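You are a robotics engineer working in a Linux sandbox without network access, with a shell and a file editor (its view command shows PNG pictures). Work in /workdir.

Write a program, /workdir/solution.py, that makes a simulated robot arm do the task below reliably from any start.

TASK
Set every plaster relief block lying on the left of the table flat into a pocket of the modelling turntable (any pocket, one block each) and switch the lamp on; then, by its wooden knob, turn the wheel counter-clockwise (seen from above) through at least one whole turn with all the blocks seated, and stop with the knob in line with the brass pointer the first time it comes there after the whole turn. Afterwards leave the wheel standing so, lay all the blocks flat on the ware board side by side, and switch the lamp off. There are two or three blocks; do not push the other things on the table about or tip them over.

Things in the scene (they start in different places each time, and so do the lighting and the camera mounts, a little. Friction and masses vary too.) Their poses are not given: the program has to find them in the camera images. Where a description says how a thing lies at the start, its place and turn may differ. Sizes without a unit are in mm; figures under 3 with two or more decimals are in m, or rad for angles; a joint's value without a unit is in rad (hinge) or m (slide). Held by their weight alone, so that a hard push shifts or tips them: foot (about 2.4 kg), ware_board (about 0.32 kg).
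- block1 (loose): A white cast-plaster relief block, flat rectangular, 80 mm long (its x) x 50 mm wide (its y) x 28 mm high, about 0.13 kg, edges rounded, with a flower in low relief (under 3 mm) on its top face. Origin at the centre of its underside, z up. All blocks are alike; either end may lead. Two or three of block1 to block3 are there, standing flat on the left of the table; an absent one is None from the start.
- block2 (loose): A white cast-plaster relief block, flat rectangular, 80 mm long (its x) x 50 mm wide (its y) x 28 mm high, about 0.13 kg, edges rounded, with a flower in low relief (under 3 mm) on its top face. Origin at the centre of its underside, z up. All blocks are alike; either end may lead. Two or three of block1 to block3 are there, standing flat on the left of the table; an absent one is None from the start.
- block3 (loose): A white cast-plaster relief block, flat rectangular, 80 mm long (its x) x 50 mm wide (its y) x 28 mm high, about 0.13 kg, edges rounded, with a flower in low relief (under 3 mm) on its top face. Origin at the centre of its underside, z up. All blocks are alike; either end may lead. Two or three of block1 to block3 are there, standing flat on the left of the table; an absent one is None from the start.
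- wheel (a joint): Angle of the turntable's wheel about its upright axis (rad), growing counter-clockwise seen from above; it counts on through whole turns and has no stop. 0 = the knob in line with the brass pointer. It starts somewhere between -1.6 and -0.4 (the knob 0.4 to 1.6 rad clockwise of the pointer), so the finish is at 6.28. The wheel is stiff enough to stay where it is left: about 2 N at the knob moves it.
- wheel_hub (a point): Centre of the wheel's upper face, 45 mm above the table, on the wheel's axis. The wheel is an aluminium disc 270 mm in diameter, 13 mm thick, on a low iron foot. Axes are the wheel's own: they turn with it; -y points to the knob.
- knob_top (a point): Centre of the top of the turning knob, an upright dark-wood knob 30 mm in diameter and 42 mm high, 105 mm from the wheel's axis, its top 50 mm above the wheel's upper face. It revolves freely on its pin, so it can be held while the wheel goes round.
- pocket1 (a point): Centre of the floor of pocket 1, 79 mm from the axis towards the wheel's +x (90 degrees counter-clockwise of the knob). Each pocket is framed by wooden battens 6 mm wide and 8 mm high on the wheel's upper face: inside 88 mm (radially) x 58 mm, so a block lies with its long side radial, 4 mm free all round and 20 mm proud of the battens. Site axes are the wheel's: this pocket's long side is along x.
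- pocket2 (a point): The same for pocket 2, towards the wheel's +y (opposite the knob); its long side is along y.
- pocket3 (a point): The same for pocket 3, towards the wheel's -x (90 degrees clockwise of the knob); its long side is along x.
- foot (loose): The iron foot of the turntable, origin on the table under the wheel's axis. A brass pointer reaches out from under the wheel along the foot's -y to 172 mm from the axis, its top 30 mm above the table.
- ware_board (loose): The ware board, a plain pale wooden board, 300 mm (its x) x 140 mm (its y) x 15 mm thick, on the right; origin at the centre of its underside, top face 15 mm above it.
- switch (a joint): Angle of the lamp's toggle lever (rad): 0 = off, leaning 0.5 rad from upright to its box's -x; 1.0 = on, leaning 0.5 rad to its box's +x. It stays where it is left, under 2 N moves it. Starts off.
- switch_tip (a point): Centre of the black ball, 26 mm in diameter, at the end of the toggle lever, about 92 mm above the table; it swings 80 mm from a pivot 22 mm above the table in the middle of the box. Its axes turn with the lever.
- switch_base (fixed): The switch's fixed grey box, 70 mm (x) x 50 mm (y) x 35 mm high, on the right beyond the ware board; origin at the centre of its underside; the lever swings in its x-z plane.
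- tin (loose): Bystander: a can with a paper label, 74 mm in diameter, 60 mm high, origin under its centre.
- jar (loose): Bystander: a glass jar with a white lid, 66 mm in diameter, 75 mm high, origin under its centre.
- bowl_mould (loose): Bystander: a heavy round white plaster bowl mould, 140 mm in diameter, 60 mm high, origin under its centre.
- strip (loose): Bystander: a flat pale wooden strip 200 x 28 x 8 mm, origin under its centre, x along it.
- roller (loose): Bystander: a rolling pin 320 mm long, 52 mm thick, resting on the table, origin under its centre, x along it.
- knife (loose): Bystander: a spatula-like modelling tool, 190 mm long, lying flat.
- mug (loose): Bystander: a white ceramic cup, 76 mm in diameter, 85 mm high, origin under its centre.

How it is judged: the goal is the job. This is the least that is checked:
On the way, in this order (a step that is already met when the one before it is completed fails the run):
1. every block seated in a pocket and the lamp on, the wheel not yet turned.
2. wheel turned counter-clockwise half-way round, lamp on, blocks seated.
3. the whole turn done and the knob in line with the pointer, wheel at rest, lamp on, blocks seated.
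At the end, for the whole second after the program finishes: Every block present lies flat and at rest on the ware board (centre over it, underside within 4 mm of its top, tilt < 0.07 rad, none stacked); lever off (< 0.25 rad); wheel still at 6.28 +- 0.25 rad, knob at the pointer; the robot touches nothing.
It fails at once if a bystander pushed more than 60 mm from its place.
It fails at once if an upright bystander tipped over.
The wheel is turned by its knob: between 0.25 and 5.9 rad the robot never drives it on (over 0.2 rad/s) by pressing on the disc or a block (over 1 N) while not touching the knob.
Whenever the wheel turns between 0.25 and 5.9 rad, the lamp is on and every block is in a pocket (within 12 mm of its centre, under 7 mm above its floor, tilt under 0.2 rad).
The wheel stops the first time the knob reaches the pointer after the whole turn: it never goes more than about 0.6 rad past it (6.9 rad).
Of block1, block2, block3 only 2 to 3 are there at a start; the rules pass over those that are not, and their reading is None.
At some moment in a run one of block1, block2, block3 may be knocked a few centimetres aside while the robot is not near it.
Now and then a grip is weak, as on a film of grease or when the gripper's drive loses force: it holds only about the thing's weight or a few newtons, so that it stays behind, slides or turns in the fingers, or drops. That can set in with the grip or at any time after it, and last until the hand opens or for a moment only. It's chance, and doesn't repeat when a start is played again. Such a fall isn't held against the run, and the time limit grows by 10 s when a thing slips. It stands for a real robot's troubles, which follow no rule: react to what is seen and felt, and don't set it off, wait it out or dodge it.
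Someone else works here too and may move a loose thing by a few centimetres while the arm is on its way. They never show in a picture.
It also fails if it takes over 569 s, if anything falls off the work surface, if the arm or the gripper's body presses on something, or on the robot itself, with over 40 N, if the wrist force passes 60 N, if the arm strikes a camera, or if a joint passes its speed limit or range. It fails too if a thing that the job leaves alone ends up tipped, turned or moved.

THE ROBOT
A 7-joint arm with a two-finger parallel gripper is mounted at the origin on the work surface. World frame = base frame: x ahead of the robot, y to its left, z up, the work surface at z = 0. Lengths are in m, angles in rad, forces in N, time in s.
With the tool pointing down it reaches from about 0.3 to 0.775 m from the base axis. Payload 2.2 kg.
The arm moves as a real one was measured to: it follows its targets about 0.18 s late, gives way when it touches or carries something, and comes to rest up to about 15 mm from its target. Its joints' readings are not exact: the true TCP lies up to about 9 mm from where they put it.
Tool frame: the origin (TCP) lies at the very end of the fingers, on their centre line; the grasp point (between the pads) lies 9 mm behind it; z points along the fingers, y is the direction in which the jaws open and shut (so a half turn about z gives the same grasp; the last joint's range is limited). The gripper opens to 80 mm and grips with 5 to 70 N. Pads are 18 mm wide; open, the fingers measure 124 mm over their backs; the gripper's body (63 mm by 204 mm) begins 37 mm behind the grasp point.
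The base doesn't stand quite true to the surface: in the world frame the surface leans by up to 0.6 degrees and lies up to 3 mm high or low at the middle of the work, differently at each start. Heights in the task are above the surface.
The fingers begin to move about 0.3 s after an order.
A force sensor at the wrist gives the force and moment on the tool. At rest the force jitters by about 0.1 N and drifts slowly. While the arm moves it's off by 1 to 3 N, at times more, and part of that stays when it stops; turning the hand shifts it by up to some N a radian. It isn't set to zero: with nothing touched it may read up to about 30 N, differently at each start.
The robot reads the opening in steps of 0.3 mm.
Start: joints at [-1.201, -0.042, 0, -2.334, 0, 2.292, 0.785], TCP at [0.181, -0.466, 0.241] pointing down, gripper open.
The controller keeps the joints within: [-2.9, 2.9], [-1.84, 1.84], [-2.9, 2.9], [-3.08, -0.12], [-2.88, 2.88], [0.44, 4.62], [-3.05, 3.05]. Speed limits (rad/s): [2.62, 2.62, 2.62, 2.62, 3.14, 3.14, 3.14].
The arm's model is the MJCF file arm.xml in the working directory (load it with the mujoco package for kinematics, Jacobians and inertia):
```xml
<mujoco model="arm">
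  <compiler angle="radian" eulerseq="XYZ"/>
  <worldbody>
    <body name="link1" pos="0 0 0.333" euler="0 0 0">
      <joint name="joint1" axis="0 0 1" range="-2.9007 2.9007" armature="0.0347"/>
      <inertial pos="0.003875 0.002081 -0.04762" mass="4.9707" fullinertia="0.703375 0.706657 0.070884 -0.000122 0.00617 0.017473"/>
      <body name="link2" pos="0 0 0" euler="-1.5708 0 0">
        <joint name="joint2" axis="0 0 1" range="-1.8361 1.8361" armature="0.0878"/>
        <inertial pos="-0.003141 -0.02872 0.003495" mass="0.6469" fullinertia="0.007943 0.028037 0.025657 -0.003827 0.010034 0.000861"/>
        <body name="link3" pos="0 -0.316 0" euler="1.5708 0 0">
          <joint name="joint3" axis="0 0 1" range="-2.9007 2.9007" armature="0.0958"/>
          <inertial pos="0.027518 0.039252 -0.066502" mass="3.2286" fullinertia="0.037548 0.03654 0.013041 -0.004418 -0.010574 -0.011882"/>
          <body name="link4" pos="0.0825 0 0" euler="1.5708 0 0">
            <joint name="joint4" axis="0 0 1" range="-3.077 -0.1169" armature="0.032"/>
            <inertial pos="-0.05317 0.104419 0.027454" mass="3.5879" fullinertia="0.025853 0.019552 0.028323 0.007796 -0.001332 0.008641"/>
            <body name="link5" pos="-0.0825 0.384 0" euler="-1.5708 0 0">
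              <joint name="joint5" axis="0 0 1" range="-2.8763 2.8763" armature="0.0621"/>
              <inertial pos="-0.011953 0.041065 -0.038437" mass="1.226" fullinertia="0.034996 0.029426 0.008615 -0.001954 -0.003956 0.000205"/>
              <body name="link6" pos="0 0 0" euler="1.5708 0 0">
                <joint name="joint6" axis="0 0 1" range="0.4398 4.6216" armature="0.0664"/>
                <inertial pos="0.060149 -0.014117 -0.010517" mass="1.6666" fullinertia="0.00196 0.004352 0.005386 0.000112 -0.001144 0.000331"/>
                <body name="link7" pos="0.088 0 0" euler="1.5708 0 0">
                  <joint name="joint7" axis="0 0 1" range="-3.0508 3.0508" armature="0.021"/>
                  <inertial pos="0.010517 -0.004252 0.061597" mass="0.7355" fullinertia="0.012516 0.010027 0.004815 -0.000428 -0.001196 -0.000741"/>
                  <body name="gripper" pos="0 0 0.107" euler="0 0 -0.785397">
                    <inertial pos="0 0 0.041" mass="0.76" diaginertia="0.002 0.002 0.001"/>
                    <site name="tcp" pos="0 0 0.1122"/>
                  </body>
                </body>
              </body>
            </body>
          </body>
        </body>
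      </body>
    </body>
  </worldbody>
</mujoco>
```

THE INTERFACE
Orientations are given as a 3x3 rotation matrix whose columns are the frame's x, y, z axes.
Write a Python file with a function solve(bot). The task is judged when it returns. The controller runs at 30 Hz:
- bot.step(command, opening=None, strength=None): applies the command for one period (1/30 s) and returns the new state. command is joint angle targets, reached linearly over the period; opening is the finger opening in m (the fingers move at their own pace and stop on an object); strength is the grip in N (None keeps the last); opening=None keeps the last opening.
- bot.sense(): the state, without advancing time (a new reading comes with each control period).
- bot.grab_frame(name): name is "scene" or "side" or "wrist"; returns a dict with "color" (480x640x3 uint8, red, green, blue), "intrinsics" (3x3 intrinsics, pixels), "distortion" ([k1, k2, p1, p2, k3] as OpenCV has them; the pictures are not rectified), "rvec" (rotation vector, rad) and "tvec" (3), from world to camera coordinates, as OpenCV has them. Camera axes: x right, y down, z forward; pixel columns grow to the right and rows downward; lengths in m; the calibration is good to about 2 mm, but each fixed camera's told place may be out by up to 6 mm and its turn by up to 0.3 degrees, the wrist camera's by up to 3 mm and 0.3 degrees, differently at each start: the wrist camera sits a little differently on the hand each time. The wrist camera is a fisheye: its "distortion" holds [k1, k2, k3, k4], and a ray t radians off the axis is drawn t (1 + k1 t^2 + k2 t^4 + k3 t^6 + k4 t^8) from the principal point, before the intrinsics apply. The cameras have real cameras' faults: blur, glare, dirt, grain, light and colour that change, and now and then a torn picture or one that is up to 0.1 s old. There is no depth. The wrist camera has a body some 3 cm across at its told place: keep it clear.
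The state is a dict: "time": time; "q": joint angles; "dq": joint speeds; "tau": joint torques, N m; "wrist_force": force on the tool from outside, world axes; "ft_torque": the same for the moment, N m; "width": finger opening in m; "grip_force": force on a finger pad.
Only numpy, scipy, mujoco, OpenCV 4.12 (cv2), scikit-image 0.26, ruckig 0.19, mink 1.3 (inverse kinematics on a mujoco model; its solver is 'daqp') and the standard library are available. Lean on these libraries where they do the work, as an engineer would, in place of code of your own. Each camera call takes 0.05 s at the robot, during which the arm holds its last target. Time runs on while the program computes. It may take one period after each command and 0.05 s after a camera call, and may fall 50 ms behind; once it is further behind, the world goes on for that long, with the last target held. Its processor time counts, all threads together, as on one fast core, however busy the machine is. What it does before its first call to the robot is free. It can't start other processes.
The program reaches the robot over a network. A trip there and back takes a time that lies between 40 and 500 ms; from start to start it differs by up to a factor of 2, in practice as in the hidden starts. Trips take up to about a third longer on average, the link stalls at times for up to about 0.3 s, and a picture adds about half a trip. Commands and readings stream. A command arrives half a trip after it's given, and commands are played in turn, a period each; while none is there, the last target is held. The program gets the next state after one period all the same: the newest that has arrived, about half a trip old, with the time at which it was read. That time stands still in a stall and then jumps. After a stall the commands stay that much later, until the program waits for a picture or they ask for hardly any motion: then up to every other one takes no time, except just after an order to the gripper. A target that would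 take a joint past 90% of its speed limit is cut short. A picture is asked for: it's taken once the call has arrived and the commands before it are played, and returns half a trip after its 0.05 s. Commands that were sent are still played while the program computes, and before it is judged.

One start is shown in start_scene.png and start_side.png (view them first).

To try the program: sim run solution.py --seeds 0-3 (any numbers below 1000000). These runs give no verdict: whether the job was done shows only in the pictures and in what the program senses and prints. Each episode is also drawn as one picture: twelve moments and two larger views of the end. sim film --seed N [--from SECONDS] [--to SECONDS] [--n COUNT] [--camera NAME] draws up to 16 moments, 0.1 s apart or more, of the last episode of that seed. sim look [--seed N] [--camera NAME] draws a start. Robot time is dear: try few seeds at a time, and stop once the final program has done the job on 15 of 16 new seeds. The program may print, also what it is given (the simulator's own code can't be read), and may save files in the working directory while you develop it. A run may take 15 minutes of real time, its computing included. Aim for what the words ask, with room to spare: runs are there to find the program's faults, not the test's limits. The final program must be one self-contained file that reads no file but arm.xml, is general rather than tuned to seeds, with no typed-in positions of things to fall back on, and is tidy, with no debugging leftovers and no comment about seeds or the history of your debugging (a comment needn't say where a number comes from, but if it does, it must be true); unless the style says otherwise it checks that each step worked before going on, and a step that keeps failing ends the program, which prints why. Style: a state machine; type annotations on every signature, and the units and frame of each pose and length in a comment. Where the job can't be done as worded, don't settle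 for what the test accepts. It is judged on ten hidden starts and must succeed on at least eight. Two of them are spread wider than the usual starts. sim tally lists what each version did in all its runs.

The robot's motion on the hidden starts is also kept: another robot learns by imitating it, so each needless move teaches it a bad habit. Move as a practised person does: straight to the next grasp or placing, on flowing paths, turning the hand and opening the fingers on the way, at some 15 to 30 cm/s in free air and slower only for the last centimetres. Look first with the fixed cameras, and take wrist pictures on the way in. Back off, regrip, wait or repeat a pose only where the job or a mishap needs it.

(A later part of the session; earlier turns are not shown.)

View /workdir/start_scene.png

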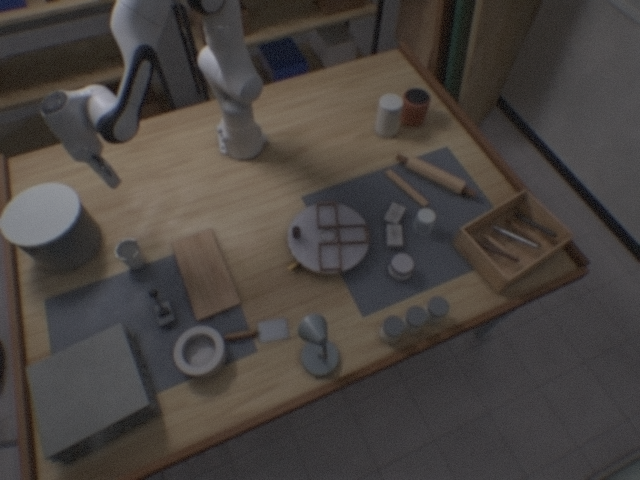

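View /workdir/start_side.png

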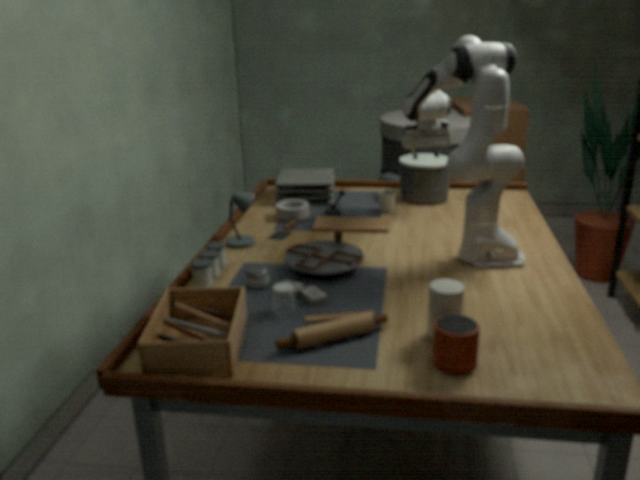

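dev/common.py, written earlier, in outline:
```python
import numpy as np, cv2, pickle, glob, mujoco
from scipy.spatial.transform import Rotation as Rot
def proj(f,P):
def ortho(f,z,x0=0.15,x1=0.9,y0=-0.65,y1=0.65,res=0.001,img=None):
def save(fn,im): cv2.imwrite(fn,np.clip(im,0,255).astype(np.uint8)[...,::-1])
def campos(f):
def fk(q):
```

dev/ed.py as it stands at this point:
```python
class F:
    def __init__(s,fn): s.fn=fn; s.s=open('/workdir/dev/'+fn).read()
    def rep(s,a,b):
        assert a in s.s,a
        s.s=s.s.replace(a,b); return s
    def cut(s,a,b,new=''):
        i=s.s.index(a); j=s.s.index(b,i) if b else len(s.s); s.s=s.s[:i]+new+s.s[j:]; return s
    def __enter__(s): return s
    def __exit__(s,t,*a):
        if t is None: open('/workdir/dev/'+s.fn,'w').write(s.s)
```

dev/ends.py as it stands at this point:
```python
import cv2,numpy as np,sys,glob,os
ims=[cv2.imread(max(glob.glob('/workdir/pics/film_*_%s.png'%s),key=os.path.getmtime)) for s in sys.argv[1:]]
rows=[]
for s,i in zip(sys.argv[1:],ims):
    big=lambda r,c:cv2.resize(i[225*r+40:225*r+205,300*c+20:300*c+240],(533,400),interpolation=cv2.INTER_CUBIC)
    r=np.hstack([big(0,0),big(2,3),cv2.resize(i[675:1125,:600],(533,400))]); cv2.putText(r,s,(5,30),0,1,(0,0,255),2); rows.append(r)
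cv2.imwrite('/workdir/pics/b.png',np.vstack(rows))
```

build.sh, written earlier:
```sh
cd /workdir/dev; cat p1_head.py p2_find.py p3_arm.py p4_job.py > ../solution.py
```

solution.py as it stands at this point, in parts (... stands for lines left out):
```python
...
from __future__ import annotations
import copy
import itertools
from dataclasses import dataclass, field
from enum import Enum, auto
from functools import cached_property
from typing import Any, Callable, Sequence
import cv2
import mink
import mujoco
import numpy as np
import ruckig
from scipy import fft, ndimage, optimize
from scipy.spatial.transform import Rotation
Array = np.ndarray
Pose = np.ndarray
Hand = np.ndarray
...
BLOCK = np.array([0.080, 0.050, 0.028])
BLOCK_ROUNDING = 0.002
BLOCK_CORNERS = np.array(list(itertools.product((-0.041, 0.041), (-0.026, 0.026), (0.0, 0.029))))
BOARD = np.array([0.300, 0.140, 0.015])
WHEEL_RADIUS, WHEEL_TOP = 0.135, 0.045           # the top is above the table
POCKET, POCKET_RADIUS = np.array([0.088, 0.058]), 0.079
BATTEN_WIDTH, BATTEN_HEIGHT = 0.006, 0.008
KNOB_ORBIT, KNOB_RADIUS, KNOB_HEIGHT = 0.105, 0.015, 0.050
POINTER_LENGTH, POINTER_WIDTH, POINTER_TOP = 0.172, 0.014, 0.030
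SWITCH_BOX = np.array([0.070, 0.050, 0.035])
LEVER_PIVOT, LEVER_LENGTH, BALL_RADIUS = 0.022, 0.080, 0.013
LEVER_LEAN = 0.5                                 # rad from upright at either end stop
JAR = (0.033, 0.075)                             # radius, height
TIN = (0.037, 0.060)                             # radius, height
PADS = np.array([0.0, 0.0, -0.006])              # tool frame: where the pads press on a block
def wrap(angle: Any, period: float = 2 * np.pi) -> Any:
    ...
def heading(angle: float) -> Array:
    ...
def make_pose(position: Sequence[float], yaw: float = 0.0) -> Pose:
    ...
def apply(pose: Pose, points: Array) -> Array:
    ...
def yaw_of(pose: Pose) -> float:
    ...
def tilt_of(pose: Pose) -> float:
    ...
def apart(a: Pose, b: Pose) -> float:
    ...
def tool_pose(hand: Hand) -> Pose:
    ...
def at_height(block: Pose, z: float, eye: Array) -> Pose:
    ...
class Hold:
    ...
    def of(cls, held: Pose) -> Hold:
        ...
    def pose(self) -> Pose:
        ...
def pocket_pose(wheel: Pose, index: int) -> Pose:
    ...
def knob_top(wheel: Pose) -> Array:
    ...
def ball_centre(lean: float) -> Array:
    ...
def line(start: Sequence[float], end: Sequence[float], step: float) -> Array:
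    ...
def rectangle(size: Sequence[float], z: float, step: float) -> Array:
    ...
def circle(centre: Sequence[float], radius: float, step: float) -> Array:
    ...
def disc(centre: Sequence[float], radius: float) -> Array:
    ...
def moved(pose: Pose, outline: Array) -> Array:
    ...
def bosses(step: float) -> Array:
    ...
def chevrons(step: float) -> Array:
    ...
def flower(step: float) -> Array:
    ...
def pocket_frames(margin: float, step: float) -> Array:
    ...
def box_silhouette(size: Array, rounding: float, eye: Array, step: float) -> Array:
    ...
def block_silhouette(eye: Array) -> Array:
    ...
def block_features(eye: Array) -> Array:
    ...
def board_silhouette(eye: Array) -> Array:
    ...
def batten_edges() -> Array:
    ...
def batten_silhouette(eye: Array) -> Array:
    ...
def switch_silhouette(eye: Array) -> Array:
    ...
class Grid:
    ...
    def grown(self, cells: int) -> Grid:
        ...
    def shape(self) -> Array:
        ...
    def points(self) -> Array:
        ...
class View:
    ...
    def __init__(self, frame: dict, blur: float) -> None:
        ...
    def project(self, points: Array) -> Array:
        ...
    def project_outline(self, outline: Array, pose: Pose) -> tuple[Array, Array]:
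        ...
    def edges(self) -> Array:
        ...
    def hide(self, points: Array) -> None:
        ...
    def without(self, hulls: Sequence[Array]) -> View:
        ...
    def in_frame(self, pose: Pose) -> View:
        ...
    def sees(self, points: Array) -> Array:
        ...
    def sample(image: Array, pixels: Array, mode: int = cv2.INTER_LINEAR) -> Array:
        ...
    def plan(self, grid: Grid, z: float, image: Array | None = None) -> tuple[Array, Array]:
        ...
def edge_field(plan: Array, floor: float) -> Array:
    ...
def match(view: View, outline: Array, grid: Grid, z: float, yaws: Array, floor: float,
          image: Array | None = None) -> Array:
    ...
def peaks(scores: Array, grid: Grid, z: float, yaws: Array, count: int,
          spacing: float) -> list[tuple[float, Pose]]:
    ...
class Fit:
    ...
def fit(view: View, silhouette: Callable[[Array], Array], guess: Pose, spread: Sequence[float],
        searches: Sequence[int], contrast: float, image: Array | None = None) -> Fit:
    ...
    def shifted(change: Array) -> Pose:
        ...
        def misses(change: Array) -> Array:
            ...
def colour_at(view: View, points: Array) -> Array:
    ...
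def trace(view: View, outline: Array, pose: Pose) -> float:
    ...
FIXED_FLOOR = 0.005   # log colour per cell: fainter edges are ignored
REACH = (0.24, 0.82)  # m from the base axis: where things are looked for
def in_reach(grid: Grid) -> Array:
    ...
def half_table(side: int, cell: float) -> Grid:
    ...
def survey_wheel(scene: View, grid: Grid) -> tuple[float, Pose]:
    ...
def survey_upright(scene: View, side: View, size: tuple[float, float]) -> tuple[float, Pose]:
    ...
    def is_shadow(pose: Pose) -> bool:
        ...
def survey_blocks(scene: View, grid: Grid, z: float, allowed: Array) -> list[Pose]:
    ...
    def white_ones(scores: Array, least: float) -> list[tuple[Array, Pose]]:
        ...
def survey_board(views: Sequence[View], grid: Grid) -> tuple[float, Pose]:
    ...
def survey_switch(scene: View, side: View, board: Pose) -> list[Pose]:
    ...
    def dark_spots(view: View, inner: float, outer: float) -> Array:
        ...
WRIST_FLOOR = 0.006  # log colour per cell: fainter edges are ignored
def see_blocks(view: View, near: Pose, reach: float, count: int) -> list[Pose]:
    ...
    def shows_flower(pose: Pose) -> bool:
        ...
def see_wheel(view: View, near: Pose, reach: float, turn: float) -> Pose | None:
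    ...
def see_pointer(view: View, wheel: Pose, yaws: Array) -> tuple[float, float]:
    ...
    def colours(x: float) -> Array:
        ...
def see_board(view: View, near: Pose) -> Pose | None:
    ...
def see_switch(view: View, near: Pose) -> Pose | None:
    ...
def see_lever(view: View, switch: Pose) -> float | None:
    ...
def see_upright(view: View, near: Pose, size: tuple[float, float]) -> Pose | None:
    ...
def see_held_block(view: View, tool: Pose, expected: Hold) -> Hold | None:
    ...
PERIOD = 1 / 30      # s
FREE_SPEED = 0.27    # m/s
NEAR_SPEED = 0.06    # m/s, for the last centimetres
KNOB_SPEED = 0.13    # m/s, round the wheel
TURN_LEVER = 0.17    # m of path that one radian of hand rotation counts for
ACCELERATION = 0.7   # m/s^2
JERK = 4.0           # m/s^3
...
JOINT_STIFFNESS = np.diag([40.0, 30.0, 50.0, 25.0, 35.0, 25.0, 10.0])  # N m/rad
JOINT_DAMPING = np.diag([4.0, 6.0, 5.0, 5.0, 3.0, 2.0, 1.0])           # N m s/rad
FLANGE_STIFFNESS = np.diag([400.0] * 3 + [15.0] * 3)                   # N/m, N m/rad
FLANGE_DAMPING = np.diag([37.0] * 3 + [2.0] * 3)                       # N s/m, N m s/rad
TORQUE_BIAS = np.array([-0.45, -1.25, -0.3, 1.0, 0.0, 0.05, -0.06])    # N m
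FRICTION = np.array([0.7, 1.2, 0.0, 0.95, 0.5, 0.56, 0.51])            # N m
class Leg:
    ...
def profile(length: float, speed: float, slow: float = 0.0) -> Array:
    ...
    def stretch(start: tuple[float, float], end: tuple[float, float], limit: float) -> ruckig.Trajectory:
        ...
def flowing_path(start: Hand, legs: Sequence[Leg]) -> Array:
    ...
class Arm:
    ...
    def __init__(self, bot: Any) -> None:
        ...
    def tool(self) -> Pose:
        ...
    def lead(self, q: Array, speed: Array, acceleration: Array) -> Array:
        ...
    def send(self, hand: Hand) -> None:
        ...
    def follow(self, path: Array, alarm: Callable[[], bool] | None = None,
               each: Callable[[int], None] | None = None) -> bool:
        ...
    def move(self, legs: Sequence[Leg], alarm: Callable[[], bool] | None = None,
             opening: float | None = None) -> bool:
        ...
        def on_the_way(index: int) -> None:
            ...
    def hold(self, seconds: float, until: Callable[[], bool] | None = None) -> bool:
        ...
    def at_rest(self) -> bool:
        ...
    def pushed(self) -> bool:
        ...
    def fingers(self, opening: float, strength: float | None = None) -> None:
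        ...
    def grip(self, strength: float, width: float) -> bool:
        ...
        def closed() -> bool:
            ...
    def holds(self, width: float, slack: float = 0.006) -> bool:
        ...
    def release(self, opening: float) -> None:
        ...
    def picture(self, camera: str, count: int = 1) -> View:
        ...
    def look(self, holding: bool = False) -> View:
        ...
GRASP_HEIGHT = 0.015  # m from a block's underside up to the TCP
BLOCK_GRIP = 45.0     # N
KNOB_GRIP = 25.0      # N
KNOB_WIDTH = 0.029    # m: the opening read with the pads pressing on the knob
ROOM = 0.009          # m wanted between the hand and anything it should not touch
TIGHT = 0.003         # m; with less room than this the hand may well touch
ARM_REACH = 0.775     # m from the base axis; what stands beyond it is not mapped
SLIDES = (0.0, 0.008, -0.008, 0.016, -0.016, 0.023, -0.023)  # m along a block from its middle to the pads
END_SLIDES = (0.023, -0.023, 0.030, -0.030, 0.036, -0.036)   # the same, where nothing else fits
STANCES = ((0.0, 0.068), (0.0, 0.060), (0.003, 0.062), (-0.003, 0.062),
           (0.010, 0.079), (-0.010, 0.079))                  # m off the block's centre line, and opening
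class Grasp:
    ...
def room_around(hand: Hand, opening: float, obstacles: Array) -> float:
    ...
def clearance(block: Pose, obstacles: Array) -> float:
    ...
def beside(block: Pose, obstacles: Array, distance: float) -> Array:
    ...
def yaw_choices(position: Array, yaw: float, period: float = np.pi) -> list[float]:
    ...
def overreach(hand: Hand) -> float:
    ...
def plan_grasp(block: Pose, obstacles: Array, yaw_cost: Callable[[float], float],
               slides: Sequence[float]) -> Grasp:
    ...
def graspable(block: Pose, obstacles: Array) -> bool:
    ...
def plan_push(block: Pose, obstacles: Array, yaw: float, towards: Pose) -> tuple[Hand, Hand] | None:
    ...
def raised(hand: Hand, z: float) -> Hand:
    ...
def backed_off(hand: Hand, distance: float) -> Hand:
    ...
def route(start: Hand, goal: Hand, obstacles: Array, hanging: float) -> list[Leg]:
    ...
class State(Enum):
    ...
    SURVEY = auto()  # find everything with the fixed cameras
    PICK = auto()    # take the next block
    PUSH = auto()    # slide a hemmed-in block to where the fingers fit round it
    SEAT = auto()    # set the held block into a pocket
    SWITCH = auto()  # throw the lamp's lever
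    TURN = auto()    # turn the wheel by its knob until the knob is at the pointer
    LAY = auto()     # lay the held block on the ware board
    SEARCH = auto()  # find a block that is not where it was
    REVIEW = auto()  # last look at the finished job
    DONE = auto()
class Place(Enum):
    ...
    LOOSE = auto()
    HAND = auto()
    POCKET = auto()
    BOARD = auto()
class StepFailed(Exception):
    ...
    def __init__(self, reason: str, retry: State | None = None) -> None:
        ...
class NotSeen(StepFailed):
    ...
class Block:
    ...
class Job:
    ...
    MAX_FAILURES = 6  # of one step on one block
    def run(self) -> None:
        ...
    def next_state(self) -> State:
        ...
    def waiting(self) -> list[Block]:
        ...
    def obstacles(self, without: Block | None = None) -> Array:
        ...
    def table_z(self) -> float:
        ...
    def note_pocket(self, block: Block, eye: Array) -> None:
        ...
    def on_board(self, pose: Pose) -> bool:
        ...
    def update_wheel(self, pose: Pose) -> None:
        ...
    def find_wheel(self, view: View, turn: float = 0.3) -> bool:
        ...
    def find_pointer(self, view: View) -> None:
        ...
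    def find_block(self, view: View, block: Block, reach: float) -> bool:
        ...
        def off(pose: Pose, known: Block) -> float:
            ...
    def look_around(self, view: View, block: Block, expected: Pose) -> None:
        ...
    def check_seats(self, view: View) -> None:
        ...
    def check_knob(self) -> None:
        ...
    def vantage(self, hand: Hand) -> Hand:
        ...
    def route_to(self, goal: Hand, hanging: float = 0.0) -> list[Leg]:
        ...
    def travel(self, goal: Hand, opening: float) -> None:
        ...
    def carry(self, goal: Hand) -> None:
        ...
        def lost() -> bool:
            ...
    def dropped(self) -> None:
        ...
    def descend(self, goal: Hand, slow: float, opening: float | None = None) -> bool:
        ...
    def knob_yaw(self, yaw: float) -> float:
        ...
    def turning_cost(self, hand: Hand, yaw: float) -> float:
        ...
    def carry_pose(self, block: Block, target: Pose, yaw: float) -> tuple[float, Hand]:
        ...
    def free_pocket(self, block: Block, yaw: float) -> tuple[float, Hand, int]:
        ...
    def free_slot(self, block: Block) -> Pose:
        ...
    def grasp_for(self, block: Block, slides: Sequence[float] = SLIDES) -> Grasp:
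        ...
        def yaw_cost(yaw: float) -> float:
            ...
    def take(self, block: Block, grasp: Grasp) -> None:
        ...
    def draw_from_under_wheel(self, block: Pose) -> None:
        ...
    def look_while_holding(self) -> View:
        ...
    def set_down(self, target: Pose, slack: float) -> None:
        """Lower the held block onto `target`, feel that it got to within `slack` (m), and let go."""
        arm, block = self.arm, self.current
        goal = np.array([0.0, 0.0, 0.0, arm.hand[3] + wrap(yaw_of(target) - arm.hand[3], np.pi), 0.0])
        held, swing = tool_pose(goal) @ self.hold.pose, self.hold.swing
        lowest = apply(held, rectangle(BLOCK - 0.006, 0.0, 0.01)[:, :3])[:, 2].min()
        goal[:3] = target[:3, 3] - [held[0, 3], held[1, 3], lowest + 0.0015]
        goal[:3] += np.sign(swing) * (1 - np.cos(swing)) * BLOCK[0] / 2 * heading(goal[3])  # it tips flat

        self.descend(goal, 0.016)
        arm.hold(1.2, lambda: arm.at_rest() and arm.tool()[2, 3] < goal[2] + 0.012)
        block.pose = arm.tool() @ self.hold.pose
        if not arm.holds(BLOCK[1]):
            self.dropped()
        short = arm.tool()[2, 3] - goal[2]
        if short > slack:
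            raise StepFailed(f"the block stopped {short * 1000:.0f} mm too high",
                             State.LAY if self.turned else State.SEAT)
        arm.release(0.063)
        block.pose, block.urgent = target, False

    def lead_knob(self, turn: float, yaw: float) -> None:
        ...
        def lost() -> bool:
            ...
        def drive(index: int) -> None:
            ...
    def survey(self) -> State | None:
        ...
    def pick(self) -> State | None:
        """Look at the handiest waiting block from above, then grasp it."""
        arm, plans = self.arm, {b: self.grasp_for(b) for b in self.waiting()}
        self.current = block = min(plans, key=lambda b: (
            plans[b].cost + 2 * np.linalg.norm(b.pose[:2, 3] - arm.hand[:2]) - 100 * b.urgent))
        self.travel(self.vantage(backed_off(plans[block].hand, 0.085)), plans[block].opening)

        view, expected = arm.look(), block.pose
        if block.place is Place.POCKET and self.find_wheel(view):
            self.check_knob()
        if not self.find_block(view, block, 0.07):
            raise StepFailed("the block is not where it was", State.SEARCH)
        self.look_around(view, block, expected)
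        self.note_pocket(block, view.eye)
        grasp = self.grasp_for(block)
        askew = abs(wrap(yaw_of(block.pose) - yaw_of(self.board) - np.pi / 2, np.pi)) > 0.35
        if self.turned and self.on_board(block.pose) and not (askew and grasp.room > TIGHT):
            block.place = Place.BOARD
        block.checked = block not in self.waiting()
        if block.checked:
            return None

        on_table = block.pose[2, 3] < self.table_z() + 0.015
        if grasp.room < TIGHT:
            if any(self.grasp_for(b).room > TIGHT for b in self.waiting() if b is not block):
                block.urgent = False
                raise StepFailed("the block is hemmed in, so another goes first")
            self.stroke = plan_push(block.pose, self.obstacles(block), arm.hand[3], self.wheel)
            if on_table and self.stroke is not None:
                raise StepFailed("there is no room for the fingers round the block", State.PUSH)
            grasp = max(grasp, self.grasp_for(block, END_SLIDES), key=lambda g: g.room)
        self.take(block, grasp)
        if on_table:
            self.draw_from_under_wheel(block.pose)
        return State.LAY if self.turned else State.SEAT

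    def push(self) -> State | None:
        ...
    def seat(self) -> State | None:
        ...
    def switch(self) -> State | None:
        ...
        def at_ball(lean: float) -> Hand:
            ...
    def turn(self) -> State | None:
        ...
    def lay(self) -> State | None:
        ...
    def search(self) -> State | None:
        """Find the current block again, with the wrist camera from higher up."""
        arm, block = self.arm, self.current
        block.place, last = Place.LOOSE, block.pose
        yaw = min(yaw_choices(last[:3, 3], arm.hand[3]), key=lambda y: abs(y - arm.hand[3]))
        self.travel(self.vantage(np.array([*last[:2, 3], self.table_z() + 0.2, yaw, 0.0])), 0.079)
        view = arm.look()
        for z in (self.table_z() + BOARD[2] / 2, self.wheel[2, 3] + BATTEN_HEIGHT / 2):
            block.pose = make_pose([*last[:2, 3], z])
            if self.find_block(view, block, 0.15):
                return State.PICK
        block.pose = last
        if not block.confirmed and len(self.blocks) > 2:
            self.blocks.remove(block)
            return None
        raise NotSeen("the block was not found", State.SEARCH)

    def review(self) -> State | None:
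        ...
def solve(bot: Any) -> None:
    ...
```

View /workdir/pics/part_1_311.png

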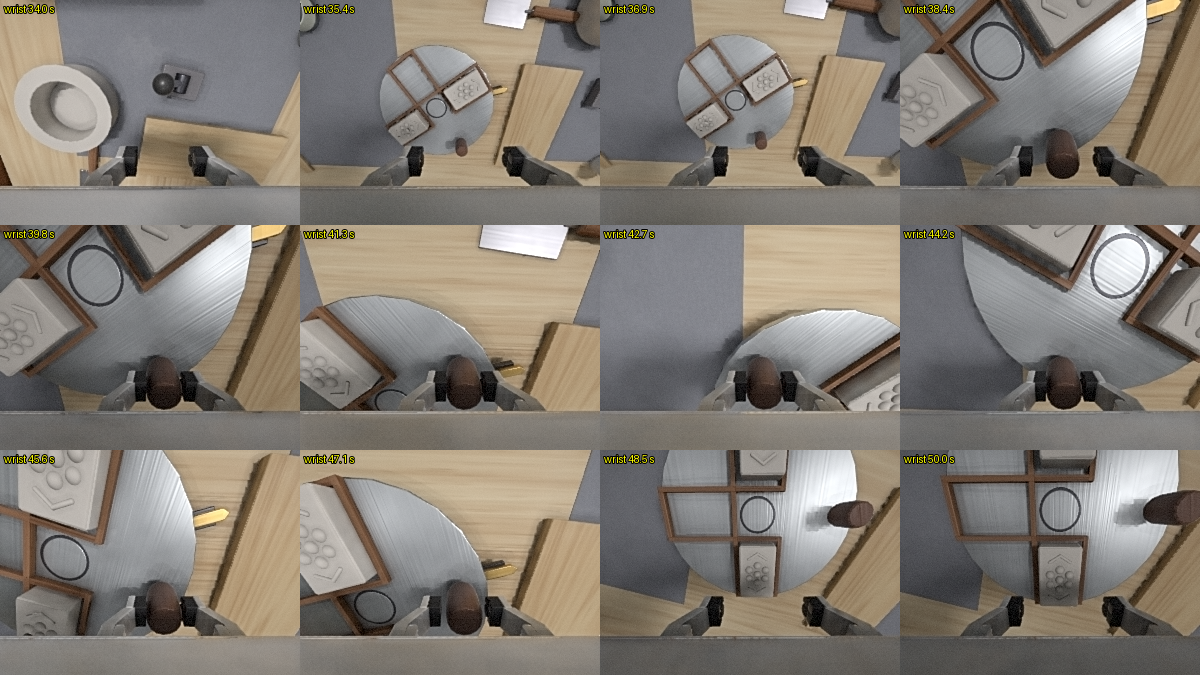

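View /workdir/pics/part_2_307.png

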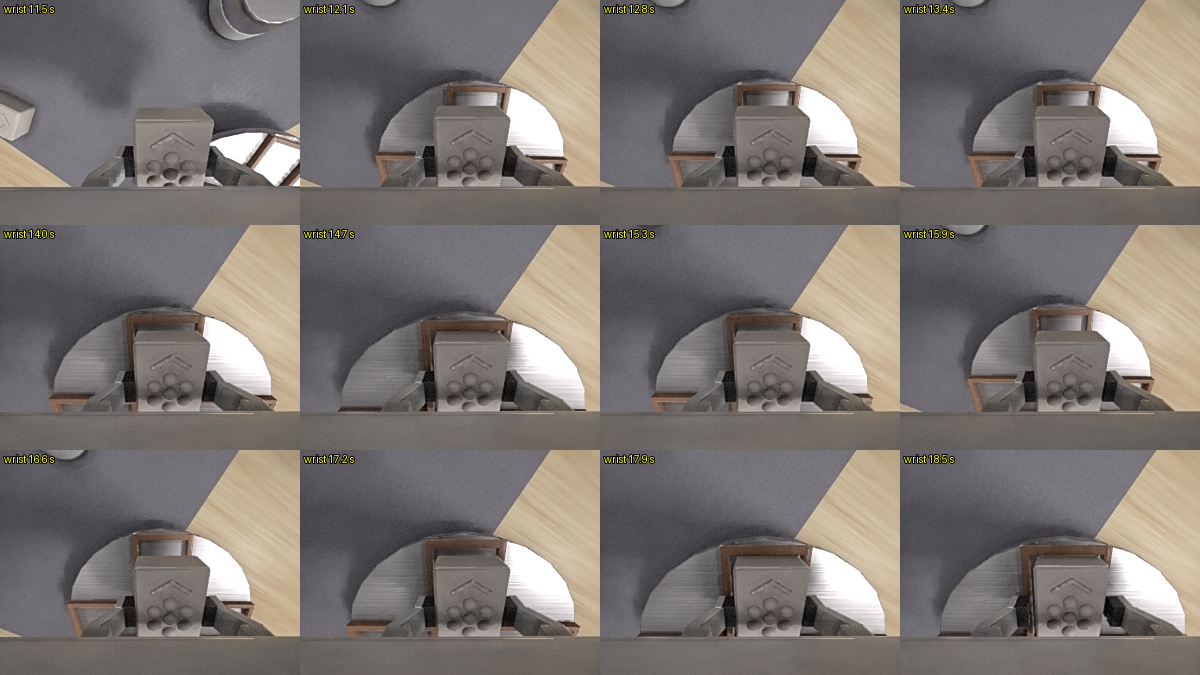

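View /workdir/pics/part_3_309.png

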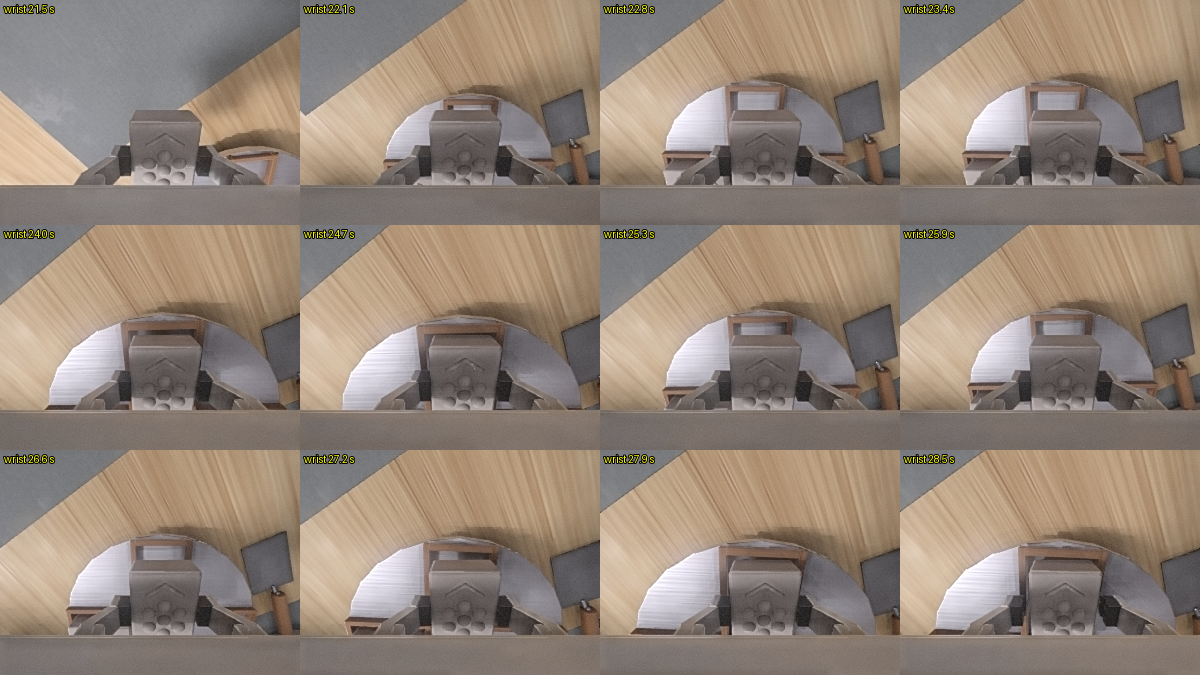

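```bash
cd /workdir; sim film --seed 303 --from 61 --to 68 --n 9 --camera wrist; cd dev; python - <<'EOF'
from common import *
import sys; sys.path.insert(0,'/workdir'); import solution as S
# pauses (link stalls) seen in the readings while the hand is meant to be moving slowly
n=m=0
for fn in sorted(glob.glob('/workdir/data/r*.pkl')):
    L=pickle.load(open(fn,'rb')); log=L['log']
    for e in L['ev']:
        if 'rest err' in e or 'too high' in e:
            k=int(e.split('k')[1].split('f')[0])-(12 if 'rest' in e else 0); n+=1
            z=[1e3*(fk(l[2]['q'])[0][2]-log[k-1][1][2]) for l in log[k-12:k+12:2]]
            if z[5]>5: print(fn[-8:],e[:6],e[17:40],np.round(z).astype(int))
print(n)
EOF
```

View /workdir/pics/part_4_303.png

```text
picture: /workdir/pics/part_4_303.png
r100.pkl   26.8 !! 26.8 s, SEAT: the bl [19 17 15 12  7  7  7  7  7  7  7  7]
/r13.pkl   14.4 !! 14.4 s, SEAT: the bl [14 14 14 14 11  9  9  9  9  9  9  9]
/r13.pkl   59.1   rest err [0.9 0.3 5.8 [27 19 15 11  7  5  6  6  6  6  6  6]
/r17.pkl   47.3   rest err [0.7 0.7 5.9 [19 14 11  8  6  6  6  6  6  6  6  6]
77
```

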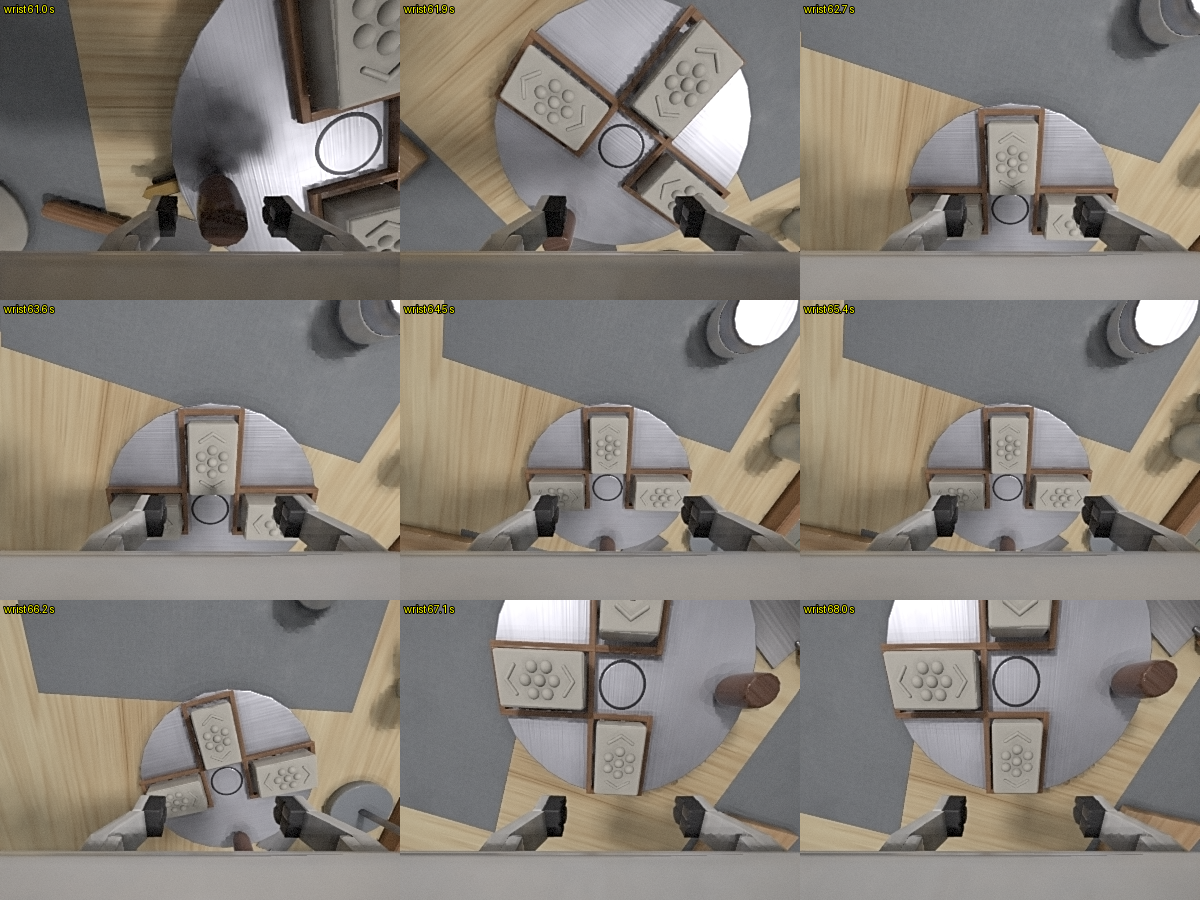

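```bash
cd /workdir; sim film --seed 307 --from 14.6 --to 18.0 --n 2 --camera wrist; sim film --seed 309 --from 24.65 --to 28.0 --n 2 --camera wrist; python - <<'EOF'
import cv2,numpy as np,glob,os
a=[cv2.imread(max(glob.glob('/workdir/pics/part_*_%d.png'%s),key=os.path.getmtime)) for s in (307,309)]
print(a[0].shape); cv2.imwrite('/workdir/pics/a.png',cv2.resize(np.vstack(a),None,fx=1.5,fy=1.5,interpolation=cv2.INTER_CUBIC))
EOF
```

View /workdir/pics/a.png

```text
picture: /workdir/pics/part_5_307.png
picture: /workdir/pics/part_6_309.png
(450, 1200, 3)
```

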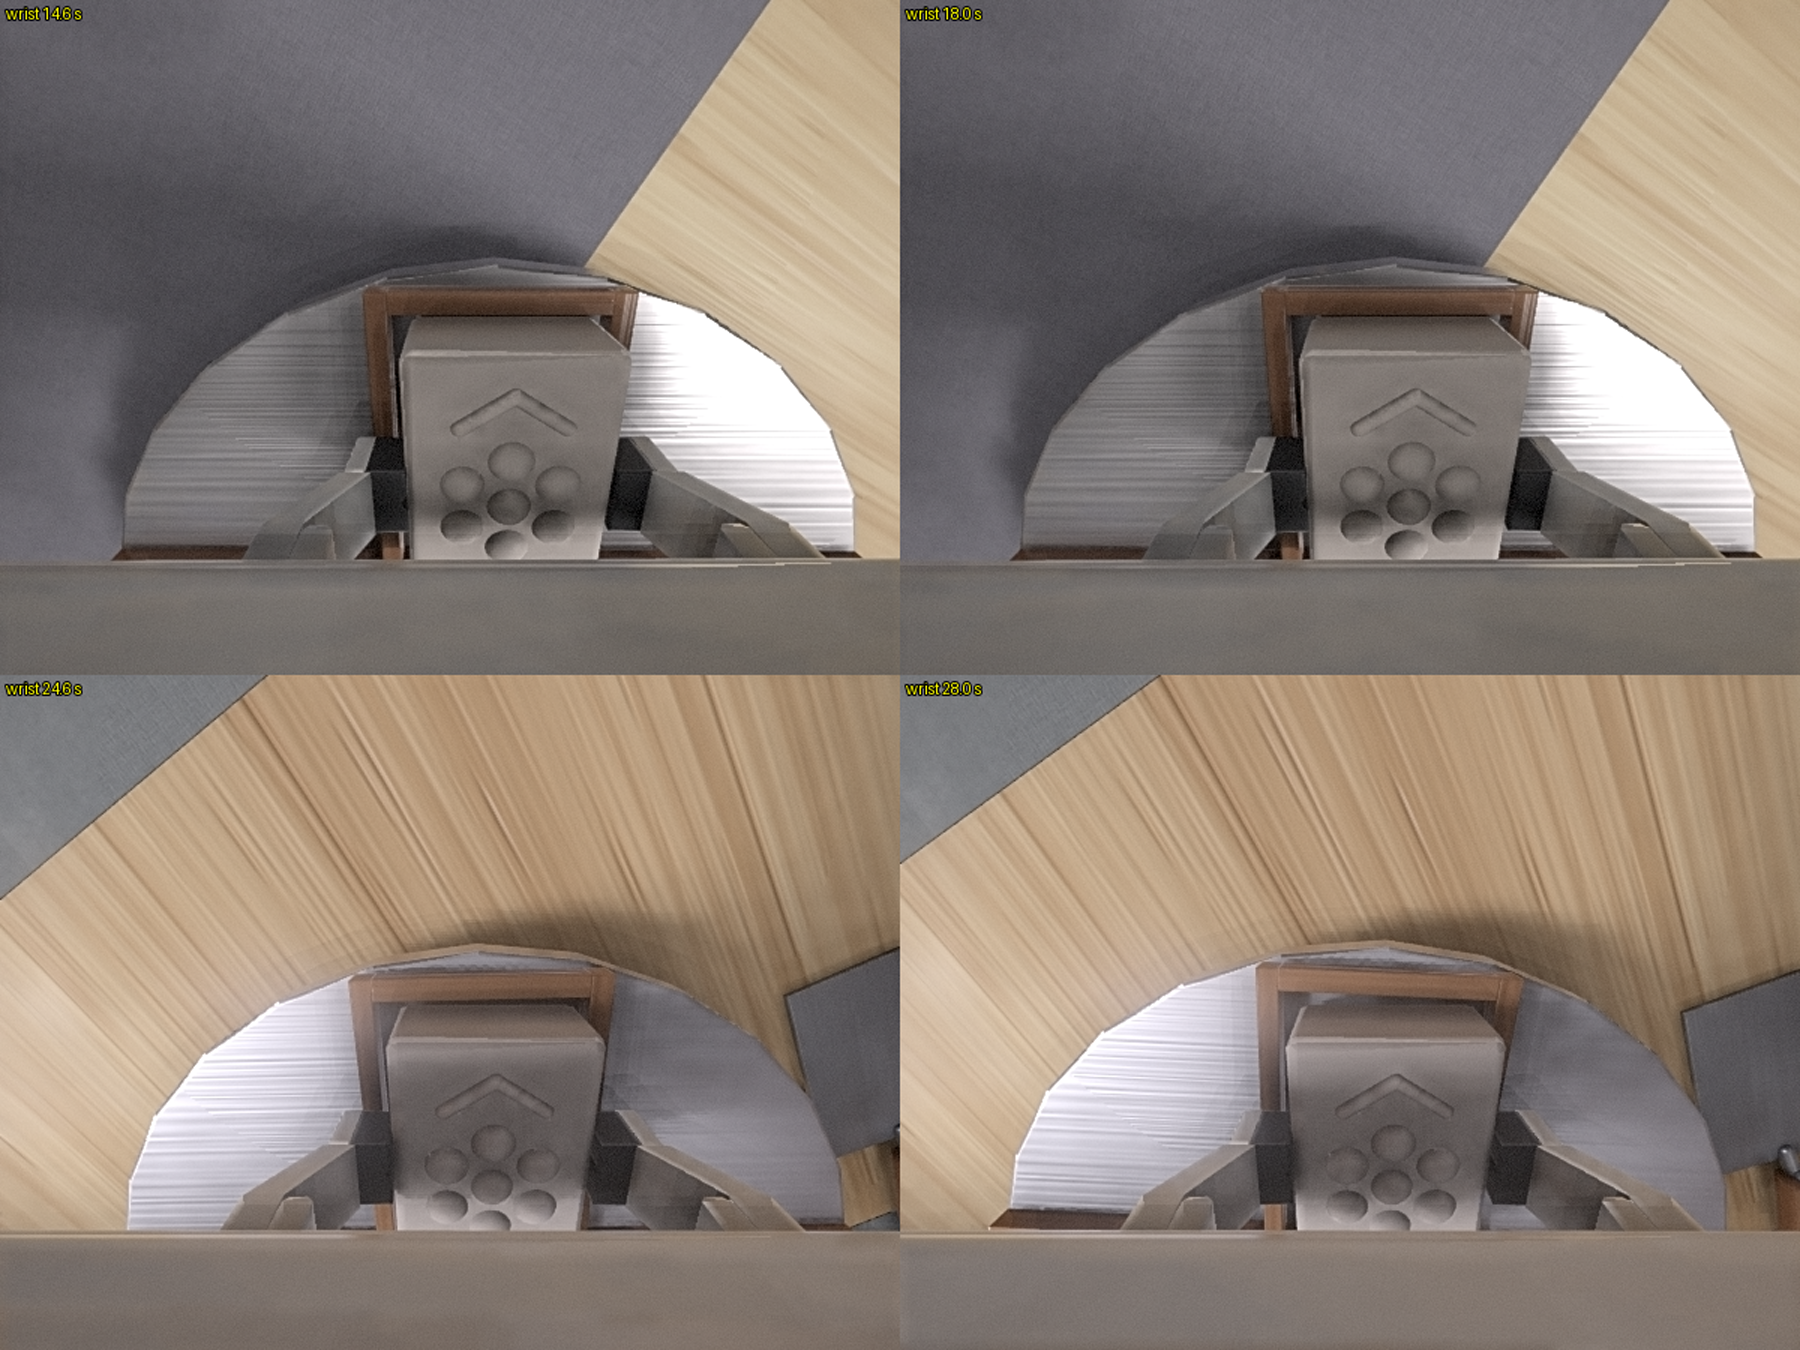

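```bash
cd /workdir/dev; cat > e11.py <<'EOF'
from ed import F
with F('p4_job.py') as f:
    f.rep('arm.hold(1.2, lambda: arm.at_rest() and arm.tool()[2, 3] < goal[2] + 0.012)','arm.hold(1.5, lambda: arm.at_rest() and arm.tool()[2, 3] < goal[2] + slack)')
    f.rep('''        if not self.find_block(view, block, 0.07):
            raise''','''        if not (self.find_block(view, block, 0.07) or self.find_block(view := arm.look(), block, 0.07)):
            raise''')
    f.rep('''        block.place, last = Place.LOOSE, block.pose
''','''        block.place, block.urgent, last = Place.LOOSE, True, block.pose
''')
EOF
python e11.py; sh build.sh; python -m pyflakes ../solution.py; awk 'length>110' ../solution.py; grep -n -i "seed\|debug\|todo" ../solution.py; cd ..; sim run solution.py --seeds 400-403 | grep -v drawn; python dev/ends.py 400 401 402 403
```

View /workdir/pics/b.png

```text
seed 400: ran (116.21 s, 3.34 s of it while the program computed)
  peaks (forces smoothed over 0.04 s; joint_speed as a share of its limit): {'wrist_N': 8.29, 'joint_speed': 0.55}; upsets: ['block2 knocked at 78.6 s']
  printed:
    66.1 s, LAY: the block slipped out of the fingers
    96.5 s, LAY: the block slipped out of the fingers
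    Job done after 114.5 s.
seed 401: ran (79.41 s, 1.88 s of it while the program computed)
  peaks (forces smoothed over 0.04 s; joint_speed as a share of its limit): {'wrist_N': 9.92, 'joint_speed': 0.68}; upsets: ['block1 was moved 19 mm at 6.3 s']
  printed:
    Job done after 77.7 s.
seed 402: ran (88.78 s, 2.59 s of it while the program computed)
  peaks (forces smoothed over 0.04 s; joint_speed as a share of its limit): {'wrist_N': 9.44, 'joint_speed': 0.71}; upsets: ['block1 was moved 20 mm at 5.7 s']
  printed:
    49.1 s, PICK: the knob stands -0.33 rad from the pointer
    Job done after 87.0 s.
seed 403: ran (83.08 s, 1.77 s of it while the program computed)
  peaks (forces smoothed over 0.04 s; joint_speed as a share of its limit): {'wrist_N': 9.13, 'joint_speed': 0.43}; upsets: ['block2 was moved 28 mm at 6.0 s', 'block2 knocked at 11.4 s']
  printed:
    22.4 s, SEAT: the block slipped out of the fingers
    Job done after 81.4 s.
4 run
```

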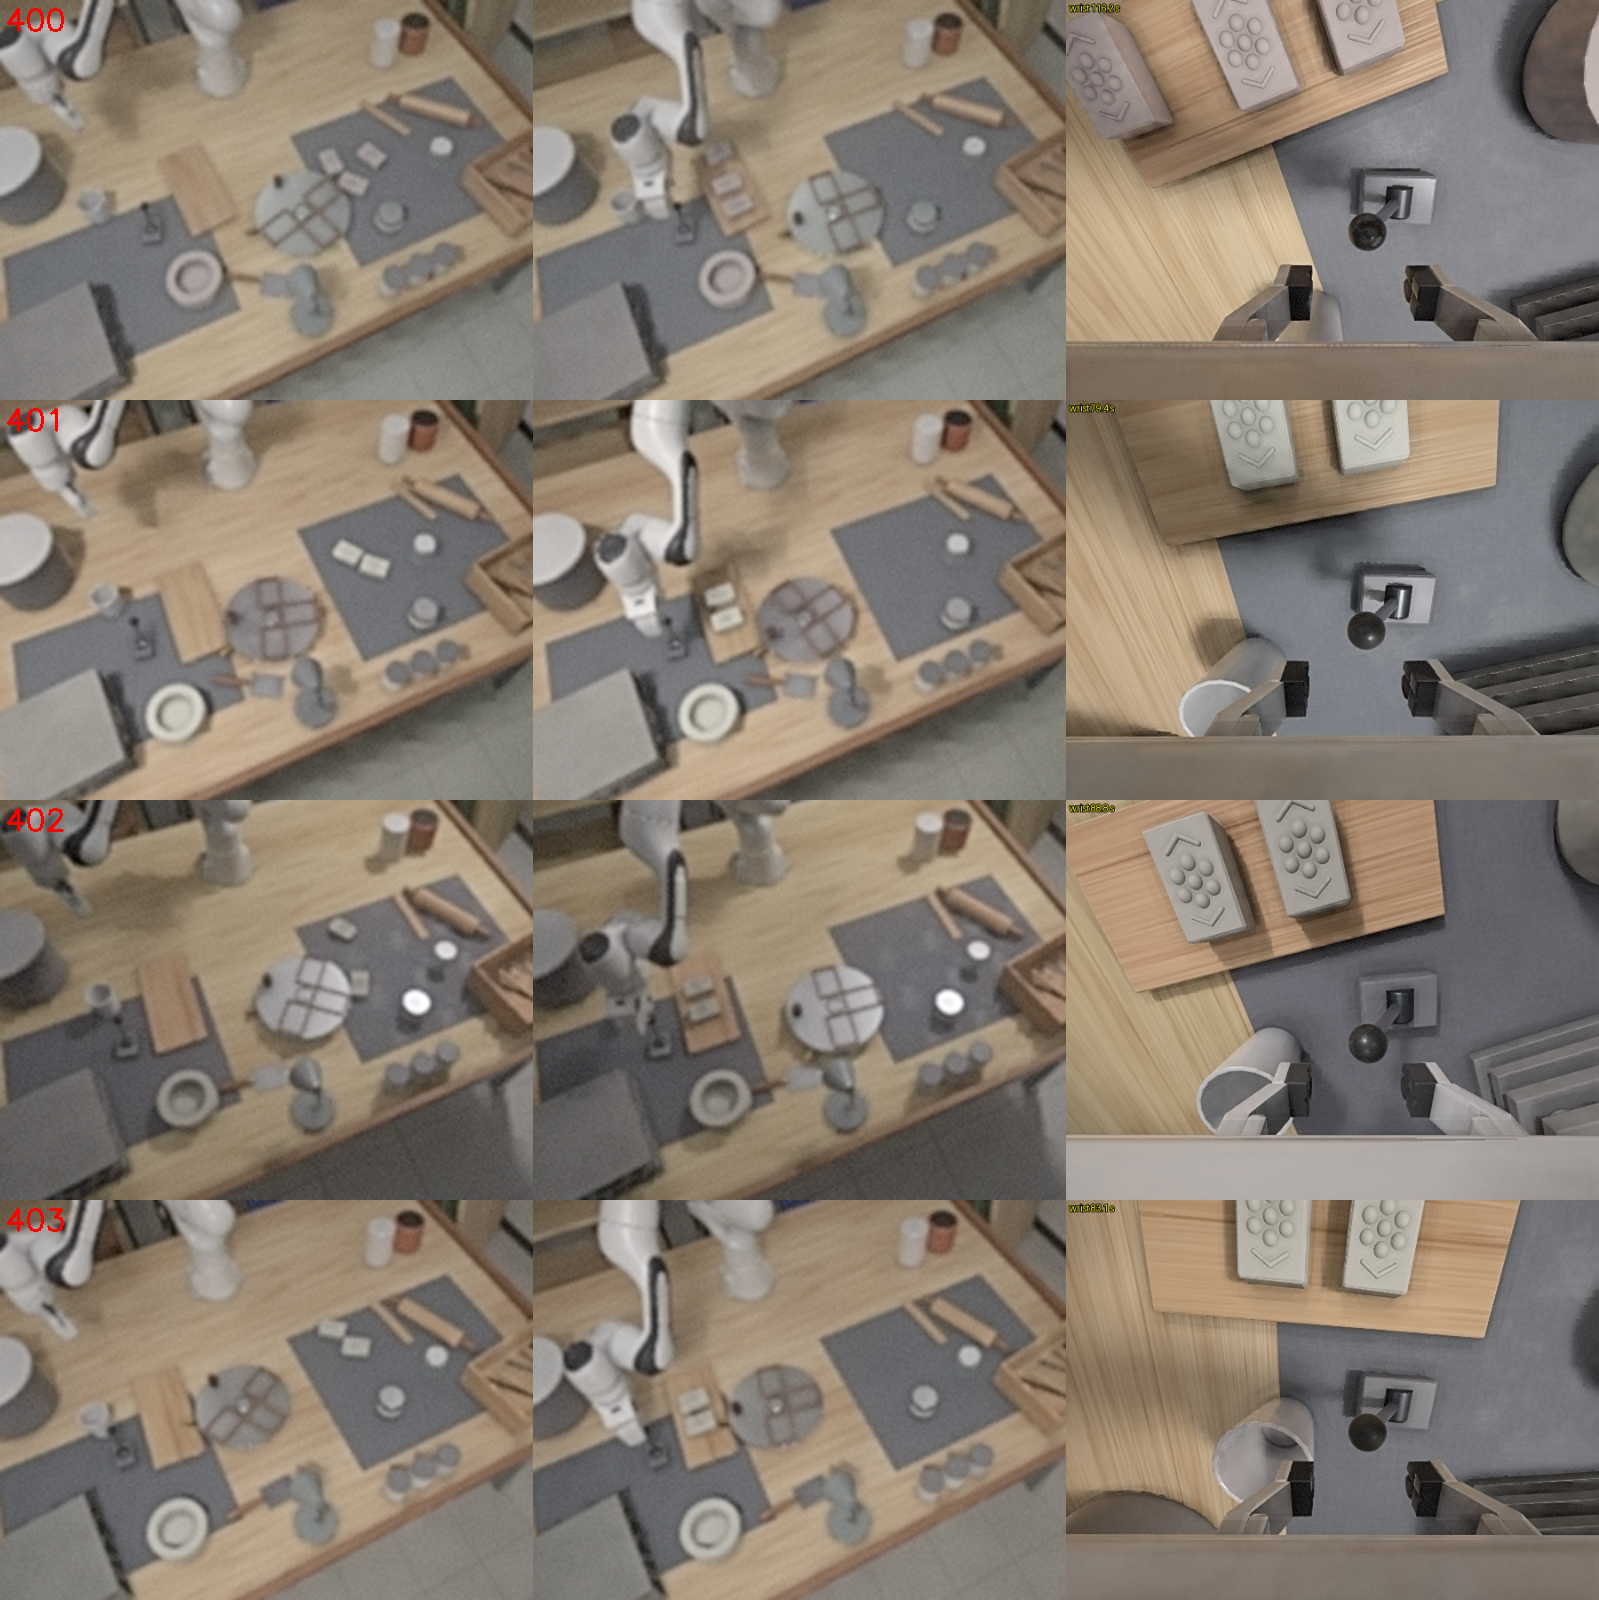

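```bash
cd /workdir; sim film --seed 402 --from 42 --to 60 --n 16 --camera wrist
```

```text
picture: /workdir/pics/part_7_402.png
```

View /workdir/pics/part_7_402.png

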